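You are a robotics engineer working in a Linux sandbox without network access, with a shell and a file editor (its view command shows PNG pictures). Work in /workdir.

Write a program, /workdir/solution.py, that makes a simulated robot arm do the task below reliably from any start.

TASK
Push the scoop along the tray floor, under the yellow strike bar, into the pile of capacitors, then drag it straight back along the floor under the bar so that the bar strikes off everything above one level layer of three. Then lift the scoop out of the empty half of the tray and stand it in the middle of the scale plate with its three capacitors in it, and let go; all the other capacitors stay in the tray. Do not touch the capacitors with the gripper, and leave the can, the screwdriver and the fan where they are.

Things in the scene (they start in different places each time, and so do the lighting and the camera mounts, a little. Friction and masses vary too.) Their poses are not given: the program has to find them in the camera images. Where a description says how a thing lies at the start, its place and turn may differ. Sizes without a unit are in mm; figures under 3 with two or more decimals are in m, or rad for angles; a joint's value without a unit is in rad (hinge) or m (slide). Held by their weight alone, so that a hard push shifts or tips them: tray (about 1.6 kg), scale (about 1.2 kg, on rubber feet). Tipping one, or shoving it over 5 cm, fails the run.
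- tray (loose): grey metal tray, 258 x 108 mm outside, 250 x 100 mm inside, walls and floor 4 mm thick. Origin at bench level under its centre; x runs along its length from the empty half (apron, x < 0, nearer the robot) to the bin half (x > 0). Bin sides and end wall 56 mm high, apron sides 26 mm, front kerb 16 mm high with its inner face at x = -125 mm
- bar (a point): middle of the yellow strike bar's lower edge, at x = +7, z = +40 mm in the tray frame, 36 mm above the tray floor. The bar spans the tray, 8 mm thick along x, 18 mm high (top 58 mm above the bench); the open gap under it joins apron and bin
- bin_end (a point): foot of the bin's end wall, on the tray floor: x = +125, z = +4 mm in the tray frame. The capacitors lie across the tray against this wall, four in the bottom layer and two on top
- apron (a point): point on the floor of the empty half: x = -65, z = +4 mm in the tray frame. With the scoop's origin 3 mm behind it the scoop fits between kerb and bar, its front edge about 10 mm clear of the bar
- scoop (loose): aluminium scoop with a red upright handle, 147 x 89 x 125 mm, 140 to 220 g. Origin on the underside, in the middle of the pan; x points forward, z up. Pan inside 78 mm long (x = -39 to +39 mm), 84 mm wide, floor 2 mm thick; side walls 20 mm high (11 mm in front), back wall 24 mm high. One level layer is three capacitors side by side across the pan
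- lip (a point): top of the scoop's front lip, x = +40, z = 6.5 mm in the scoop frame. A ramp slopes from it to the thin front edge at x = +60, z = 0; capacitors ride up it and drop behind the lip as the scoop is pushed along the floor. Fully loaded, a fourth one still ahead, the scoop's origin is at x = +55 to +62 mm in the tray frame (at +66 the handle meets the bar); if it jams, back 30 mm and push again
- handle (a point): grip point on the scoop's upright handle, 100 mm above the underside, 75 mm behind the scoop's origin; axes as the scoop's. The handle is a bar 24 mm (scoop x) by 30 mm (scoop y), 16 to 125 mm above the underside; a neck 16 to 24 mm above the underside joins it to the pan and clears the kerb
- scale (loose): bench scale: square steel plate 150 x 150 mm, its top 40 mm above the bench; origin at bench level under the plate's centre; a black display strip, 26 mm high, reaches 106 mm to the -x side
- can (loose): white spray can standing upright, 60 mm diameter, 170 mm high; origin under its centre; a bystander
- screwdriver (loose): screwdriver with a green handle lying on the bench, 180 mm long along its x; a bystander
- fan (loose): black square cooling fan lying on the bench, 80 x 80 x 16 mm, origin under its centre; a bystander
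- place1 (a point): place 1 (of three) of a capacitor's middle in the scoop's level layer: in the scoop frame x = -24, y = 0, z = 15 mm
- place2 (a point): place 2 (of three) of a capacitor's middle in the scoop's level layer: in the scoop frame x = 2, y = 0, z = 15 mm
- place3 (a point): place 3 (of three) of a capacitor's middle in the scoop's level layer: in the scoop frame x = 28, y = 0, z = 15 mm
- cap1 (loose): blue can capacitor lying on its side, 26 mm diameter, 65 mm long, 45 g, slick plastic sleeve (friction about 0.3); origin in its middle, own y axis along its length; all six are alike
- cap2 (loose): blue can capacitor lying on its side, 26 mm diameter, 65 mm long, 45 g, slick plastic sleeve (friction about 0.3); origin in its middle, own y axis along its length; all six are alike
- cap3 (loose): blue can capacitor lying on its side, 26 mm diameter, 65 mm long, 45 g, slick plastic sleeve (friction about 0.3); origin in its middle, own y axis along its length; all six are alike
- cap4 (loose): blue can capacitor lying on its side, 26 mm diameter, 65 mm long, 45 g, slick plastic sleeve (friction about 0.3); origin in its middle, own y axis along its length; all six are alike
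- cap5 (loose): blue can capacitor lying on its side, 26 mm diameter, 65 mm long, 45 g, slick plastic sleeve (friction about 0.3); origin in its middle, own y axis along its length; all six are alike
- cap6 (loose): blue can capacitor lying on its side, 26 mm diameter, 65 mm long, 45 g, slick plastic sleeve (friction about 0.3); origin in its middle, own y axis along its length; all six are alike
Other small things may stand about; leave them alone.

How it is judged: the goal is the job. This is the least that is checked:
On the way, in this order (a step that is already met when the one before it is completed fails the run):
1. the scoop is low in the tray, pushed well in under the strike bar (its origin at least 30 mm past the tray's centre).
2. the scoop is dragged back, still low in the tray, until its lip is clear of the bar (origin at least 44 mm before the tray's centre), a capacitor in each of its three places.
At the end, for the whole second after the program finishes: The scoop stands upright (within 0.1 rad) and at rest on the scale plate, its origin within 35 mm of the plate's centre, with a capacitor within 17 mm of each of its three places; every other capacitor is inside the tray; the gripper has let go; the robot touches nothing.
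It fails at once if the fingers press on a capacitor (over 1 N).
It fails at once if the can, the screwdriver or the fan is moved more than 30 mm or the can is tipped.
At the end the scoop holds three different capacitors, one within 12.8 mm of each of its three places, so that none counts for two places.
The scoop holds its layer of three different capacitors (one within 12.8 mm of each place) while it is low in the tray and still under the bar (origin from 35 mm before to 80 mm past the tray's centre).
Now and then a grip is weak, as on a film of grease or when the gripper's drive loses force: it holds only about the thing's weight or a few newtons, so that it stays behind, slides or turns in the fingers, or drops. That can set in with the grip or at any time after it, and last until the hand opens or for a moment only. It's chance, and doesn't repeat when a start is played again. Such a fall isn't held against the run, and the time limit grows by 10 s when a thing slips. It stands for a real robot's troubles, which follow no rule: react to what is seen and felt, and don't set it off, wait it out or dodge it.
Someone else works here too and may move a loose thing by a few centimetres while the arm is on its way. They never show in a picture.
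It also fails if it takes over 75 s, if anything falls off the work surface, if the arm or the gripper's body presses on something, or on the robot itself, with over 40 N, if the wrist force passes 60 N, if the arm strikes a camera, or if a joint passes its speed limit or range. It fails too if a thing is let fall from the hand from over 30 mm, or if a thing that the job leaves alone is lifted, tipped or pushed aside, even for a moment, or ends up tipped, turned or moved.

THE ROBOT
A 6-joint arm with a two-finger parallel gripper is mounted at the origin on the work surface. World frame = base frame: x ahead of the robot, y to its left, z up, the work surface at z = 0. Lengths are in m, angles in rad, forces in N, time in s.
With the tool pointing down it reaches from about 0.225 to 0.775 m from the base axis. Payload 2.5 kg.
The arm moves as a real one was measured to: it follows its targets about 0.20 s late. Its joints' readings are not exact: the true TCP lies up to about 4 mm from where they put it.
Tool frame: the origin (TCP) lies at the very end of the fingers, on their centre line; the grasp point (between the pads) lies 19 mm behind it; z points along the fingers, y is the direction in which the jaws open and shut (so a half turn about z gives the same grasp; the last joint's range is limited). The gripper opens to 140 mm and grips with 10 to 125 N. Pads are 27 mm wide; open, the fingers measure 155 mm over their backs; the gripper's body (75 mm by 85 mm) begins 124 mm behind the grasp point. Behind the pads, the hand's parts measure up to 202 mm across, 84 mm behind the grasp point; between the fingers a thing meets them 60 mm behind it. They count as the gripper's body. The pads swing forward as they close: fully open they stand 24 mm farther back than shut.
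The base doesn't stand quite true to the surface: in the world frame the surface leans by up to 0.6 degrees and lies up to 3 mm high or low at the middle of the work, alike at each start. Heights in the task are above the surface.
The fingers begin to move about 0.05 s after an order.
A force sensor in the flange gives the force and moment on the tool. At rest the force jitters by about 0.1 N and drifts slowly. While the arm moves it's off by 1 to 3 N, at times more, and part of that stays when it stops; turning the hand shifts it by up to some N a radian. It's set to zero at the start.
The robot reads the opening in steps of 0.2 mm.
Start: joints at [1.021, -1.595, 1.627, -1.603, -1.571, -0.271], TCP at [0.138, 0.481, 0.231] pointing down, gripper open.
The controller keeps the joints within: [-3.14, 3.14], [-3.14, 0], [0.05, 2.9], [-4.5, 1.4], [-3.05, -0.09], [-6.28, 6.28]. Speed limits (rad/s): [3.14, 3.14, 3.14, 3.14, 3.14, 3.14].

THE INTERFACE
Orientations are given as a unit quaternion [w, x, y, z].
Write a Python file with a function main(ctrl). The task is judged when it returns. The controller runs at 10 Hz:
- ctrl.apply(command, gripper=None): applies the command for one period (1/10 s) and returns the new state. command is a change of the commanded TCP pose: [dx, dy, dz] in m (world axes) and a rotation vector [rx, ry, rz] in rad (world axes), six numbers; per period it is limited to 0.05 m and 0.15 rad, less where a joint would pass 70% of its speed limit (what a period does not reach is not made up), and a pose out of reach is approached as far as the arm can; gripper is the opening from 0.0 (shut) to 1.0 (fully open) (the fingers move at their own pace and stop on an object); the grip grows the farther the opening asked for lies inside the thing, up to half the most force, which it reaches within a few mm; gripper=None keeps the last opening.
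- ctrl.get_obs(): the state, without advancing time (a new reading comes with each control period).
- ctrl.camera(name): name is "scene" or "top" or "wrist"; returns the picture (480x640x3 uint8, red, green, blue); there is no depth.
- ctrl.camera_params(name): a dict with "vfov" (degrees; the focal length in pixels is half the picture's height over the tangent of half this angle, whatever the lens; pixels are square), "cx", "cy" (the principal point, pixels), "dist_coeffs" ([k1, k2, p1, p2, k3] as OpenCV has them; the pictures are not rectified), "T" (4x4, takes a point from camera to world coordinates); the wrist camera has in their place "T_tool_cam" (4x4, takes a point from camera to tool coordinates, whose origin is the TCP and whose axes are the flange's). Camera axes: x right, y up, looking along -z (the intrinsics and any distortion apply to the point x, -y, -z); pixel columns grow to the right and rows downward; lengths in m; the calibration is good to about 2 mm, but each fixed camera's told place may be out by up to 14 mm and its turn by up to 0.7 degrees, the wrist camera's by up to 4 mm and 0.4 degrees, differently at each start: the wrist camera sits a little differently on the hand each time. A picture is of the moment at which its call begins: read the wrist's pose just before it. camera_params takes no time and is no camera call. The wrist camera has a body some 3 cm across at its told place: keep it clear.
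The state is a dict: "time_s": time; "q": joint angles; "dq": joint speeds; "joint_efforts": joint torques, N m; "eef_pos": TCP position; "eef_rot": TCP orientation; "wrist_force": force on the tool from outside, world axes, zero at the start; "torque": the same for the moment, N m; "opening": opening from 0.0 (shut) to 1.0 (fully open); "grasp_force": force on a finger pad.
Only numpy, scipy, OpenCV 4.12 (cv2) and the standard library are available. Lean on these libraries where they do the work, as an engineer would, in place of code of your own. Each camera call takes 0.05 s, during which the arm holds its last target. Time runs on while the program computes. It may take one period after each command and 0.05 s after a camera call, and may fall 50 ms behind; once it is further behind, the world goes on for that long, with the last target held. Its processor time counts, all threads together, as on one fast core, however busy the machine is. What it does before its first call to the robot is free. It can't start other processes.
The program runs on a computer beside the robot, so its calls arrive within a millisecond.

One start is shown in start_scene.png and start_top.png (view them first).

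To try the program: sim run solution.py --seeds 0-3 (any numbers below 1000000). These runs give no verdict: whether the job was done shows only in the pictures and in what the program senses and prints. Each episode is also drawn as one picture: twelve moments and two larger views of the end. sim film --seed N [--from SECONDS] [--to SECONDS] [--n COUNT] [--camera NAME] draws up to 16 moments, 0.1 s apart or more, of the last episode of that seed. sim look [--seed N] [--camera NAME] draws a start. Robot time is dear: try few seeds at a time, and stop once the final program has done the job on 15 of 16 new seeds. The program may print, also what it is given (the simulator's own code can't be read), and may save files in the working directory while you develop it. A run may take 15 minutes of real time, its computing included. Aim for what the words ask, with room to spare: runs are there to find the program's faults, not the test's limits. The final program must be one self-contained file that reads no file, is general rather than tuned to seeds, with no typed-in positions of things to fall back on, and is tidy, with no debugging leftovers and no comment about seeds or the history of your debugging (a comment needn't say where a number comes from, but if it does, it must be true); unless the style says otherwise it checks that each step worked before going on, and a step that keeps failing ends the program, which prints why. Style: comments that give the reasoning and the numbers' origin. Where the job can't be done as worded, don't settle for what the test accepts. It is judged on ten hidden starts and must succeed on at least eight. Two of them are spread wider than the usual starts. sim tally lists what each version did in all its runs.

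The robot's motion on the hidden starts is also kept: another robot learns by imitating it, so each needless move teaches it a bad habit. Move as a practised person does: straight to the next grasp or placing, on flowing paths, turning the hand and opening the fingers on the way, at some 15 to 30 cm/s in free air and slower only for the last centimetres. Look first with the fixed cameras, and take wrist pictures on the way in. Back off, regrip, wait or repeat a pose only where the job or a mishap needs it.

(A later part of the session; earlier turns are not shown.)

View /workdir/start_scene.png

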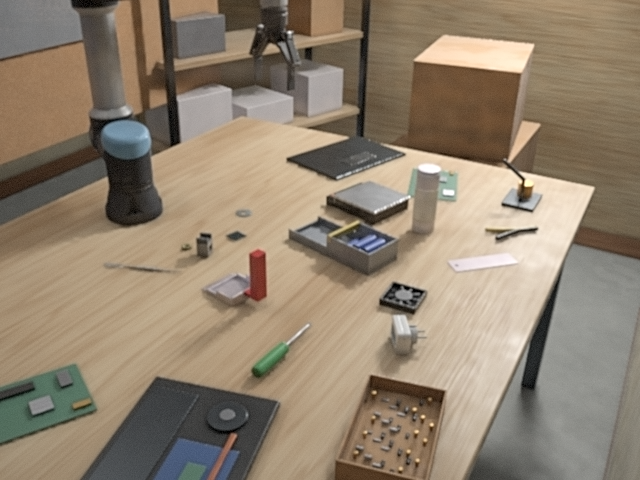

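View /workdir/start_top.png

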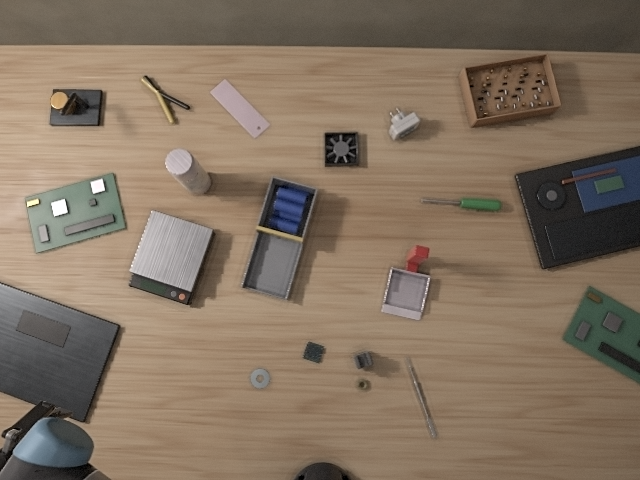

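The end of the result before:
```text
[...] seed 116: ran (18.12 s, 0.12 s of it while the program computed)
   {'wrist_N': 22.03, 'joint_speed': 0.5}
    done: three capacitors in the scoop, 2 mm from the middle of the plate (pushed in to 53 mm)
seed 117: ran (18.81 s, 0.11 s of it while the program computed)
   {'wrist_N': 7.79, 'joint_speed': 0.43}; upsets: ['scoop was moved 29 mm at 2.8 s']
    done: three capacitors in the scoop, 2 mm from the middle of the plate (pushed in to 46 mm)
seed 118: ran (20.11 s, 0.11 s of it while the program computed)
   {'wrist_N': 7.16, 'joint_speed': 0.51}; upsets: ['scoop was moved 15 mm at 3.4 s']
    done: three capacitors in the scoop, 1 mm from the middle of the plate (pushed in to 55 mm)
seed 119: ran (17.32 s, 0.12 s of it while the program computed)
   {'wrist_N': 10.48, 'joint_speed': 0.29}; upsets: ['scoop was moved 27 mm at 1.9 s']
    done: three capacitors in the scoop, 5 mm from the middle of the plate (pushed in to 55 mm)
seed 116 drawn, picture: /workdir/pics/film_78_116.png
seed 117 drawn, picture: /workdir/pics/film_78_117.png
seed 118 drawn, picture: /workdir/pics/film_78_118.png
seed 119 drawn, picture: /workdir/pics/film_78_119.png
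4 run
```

```bash
cd /workdir && sim run solution.py --seeds 120-123 | sed 's/peaks (forces.*limit)://' | grep -v printed:
```

```text
seed 120: ran (17.37 s, 0.12 s of it while the program computed)
   {'wrist_N': 31.16, 'joint_speed': 0.36}
    done: three capacitors in the scoop, 3 mm from the middle of the plate (pushed in to 51 mm)
seed 121: ran (19.26 s, 0.11 s of it while the program computed)
   {'wrist_N': 17.41, 'joint_speed': 0.33}; upsets: ['scoop was moved 15 mm at 3.7 s']
    done: three capacitors in the scoop, 1 mm from the middle of the plate (pushed in to 54 mm)
seed 122: ran (20.16 s, 0.11 s of it while the program computed)
   {'wrist_N': 11.99, 'joint_speed': 0.38}; upsets: ['scoop was moved 25 mm at 3.4 s']
    10.0 s: the grip has lost its force
    done: three capacitors in the scoop, 1 mm from the middle of the plate (pushed in to 51 mm)
seed 123: ran (18.2 s, 0.1 s of it while the program computed)
   {'wrist_N': 9.64, 'joint_speed': 0.52}; upsets: ['scoop was moved 18 mm at 2.6 s']
    done: three capacitors in the scoop, 0 mm from the middle of the plate (pushed in to 54 mm)
seed 120 drawn, picture: /workdir/pics/film_82_120.png
seed 121 drawn, picture: /workdir/pics/film_82_121.png
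seed 122 drawn, picture: /workdir/pics/film_82_122.png
seed 123 drawn, picture: /workdir/pics/film_82_123.png
4 run
```

```bash
cd /workdir && sim run solution.py --seeds 124-127 | sed 's/peaks (forces.*limit)://' | grep -v printed:
```

```text
seed 124: ran (17.84 s, 0.09 s of it while the program computed)
   {'wrist_N': 7.77, 'joint_speed': 0.33}
    done: three capacitors in the scoop, 1 mm from the middle of the plate (pushed in to 54 mm)
seed 125: ran (18.05 s, 0.1 s of it while the program computed)
   {'wrist_N': 9.96, 'joint_speed': 0.46}; upsets: ['scoop was moved 32 mm at 2.8 s']
    done: three capacitors in the scoop, 2 mm from the middle of the plate (pushed in to 56 mm)
seed 126: ran (16.4 s, 0.1 s of it while the program computed)
   {'wrist_N': 13.22, 'joint_speed': 0.23}; upsets: ['scoop was moved 18 mm at 2.1 s']
    done: three capacitors in the scoop, 1 mm from the middle of the plate (pushed in to 55 mm)
seed 127: ran (16.44 s, 0.09 s of it while the program computed)
   {'wrist_N': 18.32, 'joint_speed': 0.57}
    done: three capacitors in the scoop, 9 mm from the middle of the plate (pushed in to 54 mm)
seed 124 drawn, picture: /workdir/pics/film_86_124.png
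seed 125 drawn, picture: /workdir/pics/film_86_125.png
seed 126 drawn, picture: /workdir/pics/film_86_126.png
seed 127 drawn, picture: /workdir/pics/film_86_127.png
4 run
```

```bash
cd /workdir && sim run solution.py --seeds 128-131 | sed 's/peaks (forces.*limit)://' | grep -v printed:
```

```text
seed 128: ran (16.39 s, 0.09 s of it while the program computed)
   {'wrist_N': 6.65, 'joint_speed': 0.57}
    done: three capacitors in the scoop, 1 mm from the middle of the plate (pushed in to 54 mm)
seed 129: ran (18.69 s, 0.09 s of it while the program computed)
   {'wrist_N': 15.21, 'joint_speed': 0.41}
    done: three capacitors in the scoop, 1 mm from the middle of the plate (pushed in to 56 mm)
seed 130: ran (17.48 s, 0.08 s of it while the program computed)
   {'wrist_N': 25.53, 'joint_speed': 0.52}; upsets: ['scoop was moved 34 mm at 1.2 s']
    done: three capacitors in the scoop, 2 mm from the middle of the plate (pushed in to 58 mm)
seed 131: ran (16.72 s, 0.07 s of it while the program computed)
   {'wrist_N': 9.9, 'joint_speed': 0.54}
    done: three capacitors in the scoop, 1 mm from the middle of the plate (pushed in to 54 mm)
seed 128 drawn, picture: /workdir/pics/film_90_128.png
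seed 129 drawn, picture: /workdir/pics/film_90_129.png
seed 130 drawn, picture: /workdir/pics/film_90_130.png
seed 131 drawn, picture: /workdir/pics/film_90_131.png
4 run
```

```bash
cd /workdir && python3 - <<'EOF'
import cv2,glob,numpy as np
for k,rng in enumerate((range(116,124),range(124,132))):
    t=[]
    for s in rng:
        im=cv2.imread(sorted(glob.glob(f'pics/film_*_{s}.png'))[-1])
        r=np.hstack([im[:225,:300],im[450:675,900:],cv2.resize(im[675:,:600],(300,225),interpolation=cv2.INTER_AREA)])
        r=np.hstack([np.vstack([r[:,:300],r[:,300:600]]),im[675:,600:][:, :]])
        w=cv2.resize(im[675:,:600],(200,150),interpolation=cv2.INTER_AREA); r[300:,700:]=w
        cv2.putText(r,str(s),(320,50),0,1,(0,0,255),2); t.append(r)
    cv2.imwrite(f'end{k}.png',np.vstack([np.hstack(t[i:i+2]) for i in range(0,8,2)]))
EOF
sim tally | tail -25; md5sum solution.py; grep -n -i 'seed\|debug\|dbg\|open(' solution.py; awk 'length>120' solution.py | wc -l
```

View /workdir/end0.png

View /workdir/end1.png

```text
versions 1-18: 46 runs
version 19, dev.py: 4 runs, on seeds 12,17-19; peak wrist force 12 N, highest fall 11 mm, largest shift of a thing to be left alone 0 mm
version 20, dev.py: 1 runs, on seeds 12; peak wrist force 11 N, highest fall 13 mm, largest shift of a thing to be left alone 0 mm
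version 21, dev.py: 1 runs, on seeds 20; peak wrist force 15 N, highest fall 6 mm, largest shift of a thing to be left alone 0 mm
version 22, dev.py: 1 runs, on seeds 20; peak wrist force 14 N, highest fall 4 mm, largest shift of a thing to be left alone 0 mm
version 23, solution.py: 8 runs, on seeds 100-107; peak wrist force 21 N, highest fall 14 mm, largest shift of a thing to be left alone 0 mm
version 24, dev.py: 1 runs, on seeds 105; peak wrist force 6 N, highest fall 0 mm, largest shift of a thing to be left alone 0 mm
version 25, dev.py: 1 runs, on seeds 105; peak wrist force 9 N, highest fall 11 mm, largest shift of a thing to be left alone 0 mm
version 26, solution.py: 4 runs, on seeds 108-111; peak wrist force 60 N, highest fall 13 mm, largest shift of a thing to be left alone 0 mm
version 27, dev.py: 1 runs, on seeds 109; peak wrist force 12 N, highest fall 13 mm, largest shift of a thing to be left alone 0 mm
version 28, dev.py: 2 runs, on seeds 108,115; peak wrist force 9 N, highest fall 10 mm, largest shift of a thing to be left alone 0 mm
version 29, solution.py: 4 runs, on seeds 112-115; peak wrist force 12 N, highest fall 12 mm, largest shift of a thing to be left alone 0 mm
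version 30, solution.py as it stands: 16 runs, on seeds 116-131; peak wrist force 31 N, highest fall 14 mm, largest shift of a thing to be left alone 0 mm
3d2dbb30ab1448d64853b0c3b408fd4a  solution.py
0
```

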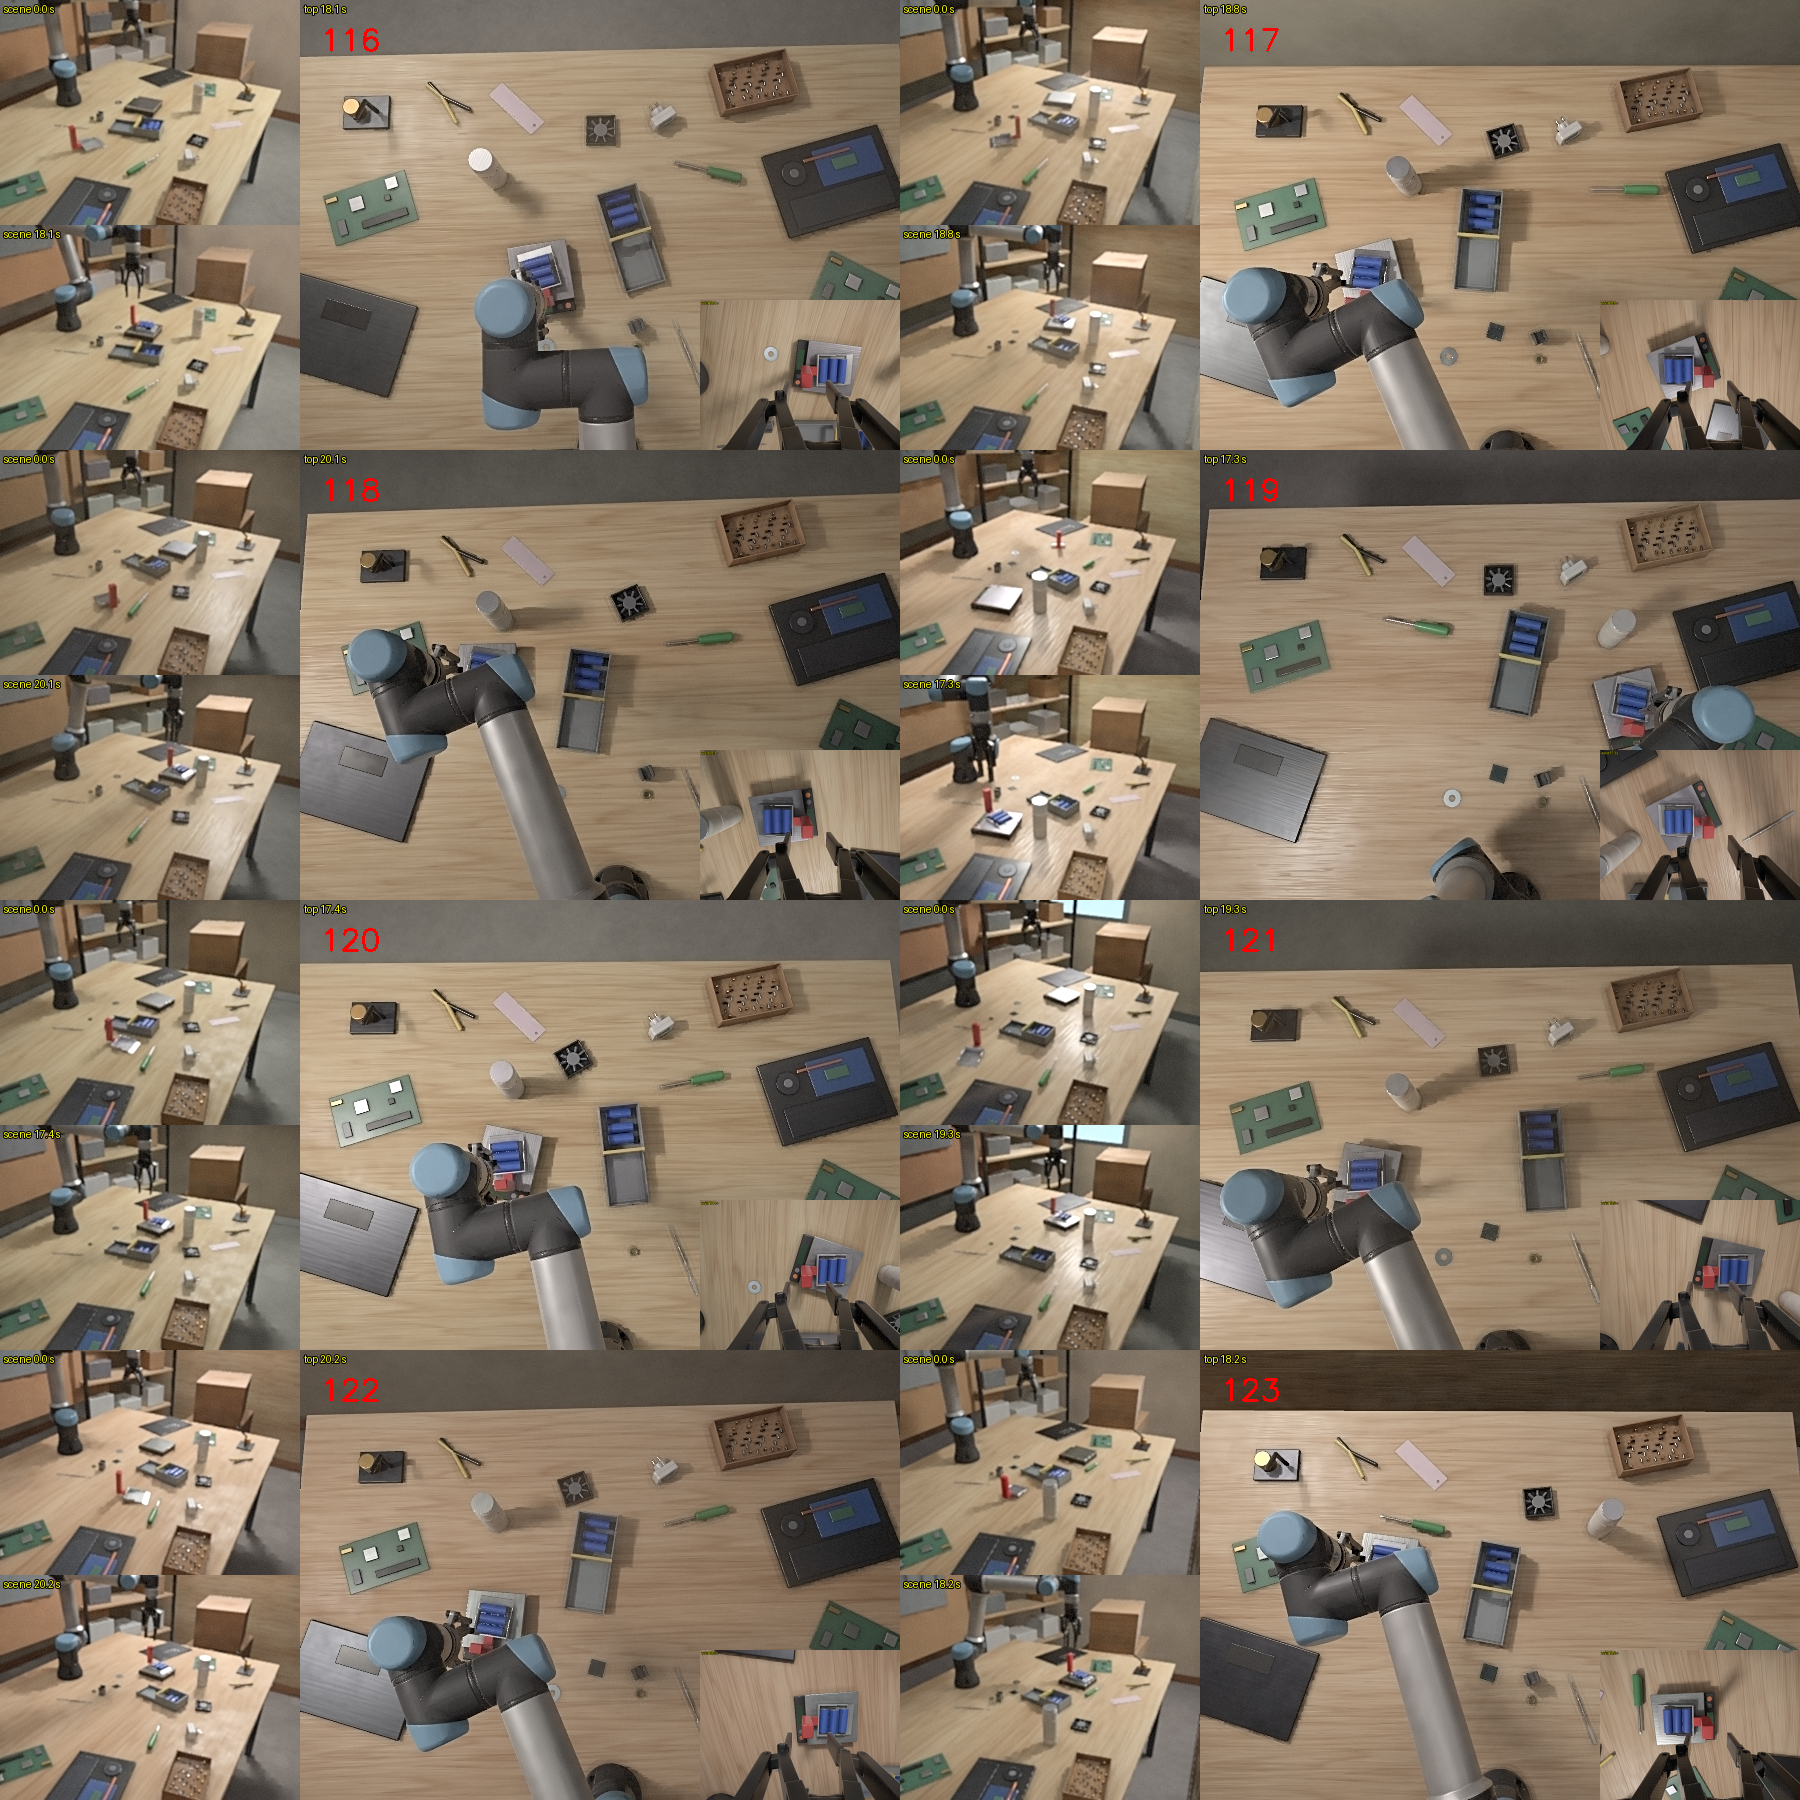

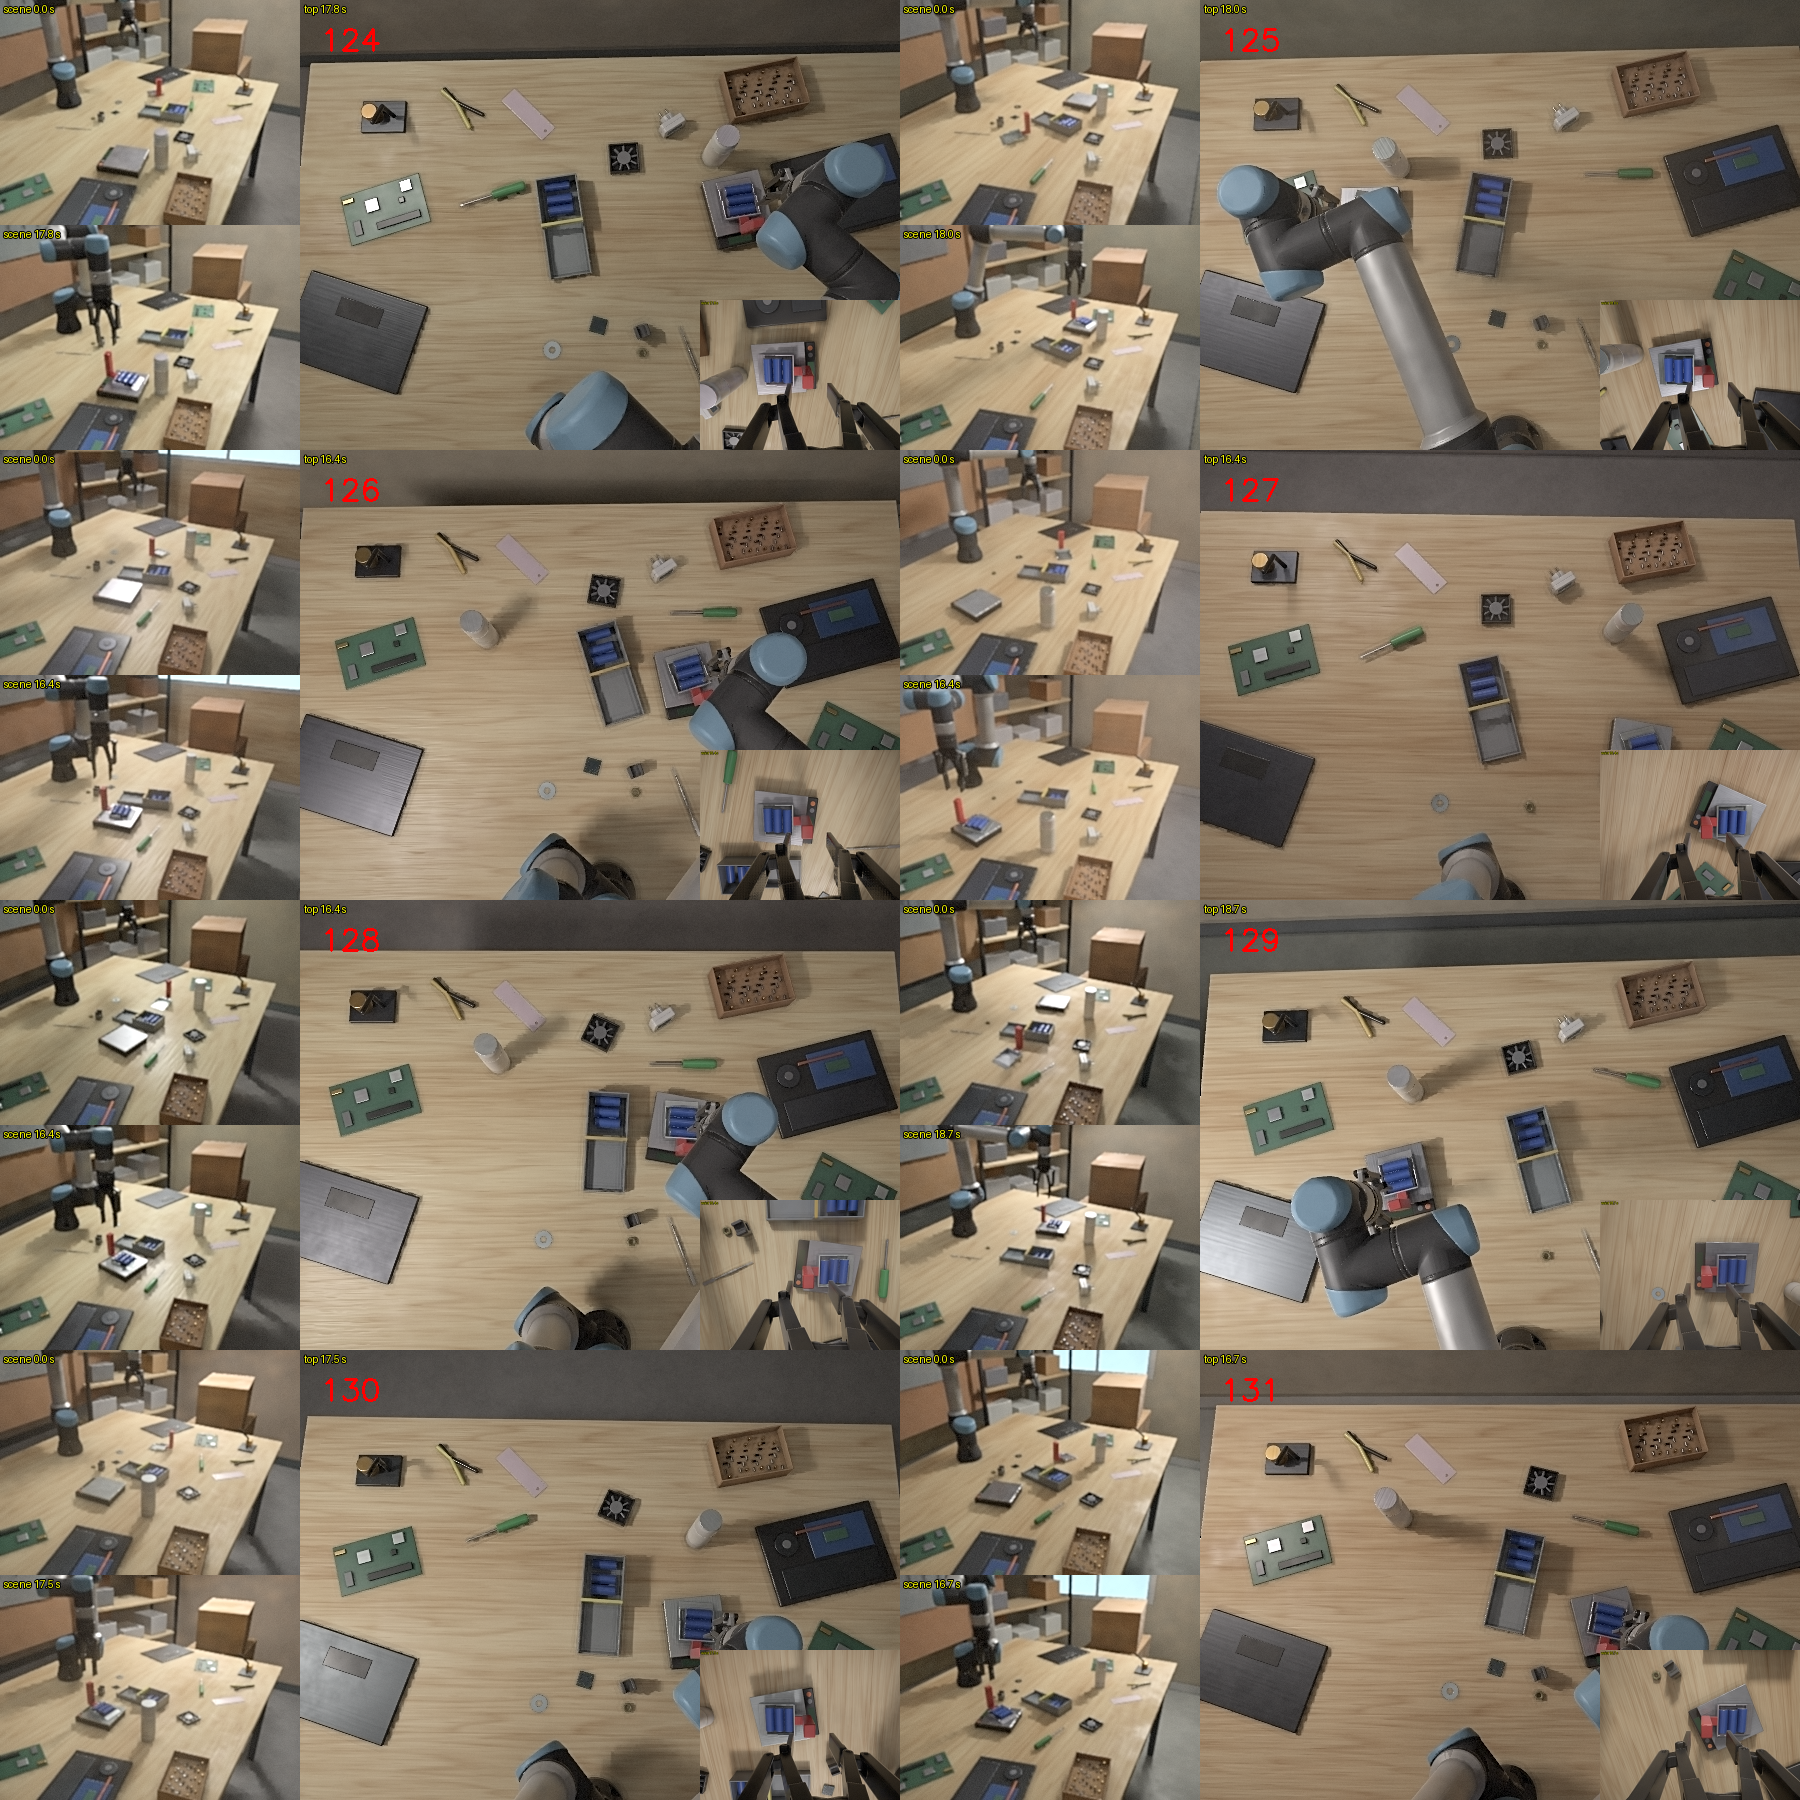

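```bash
cd /workdir && python3 -c "
import cv2
im=cv2.imread('pics/film_86_127.png')[675:,600:]
cv2.imwrite('m.png',cv2.resize(im[190:330,230:360],None,fx=6,fy=6,interpolation=cv2.INTER_CUBIC))"
```

View /workdir/m.png

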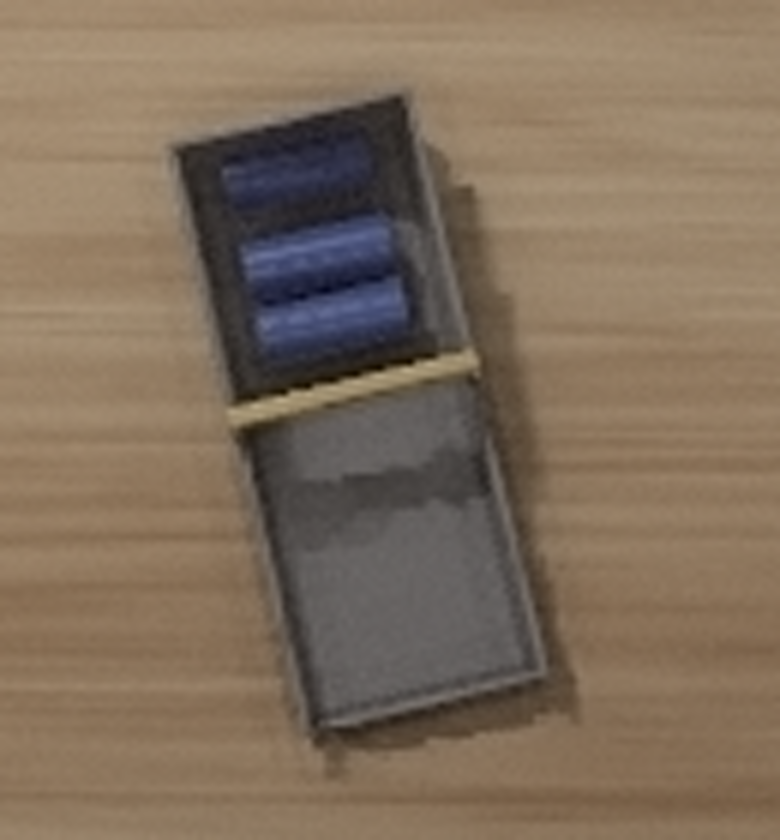

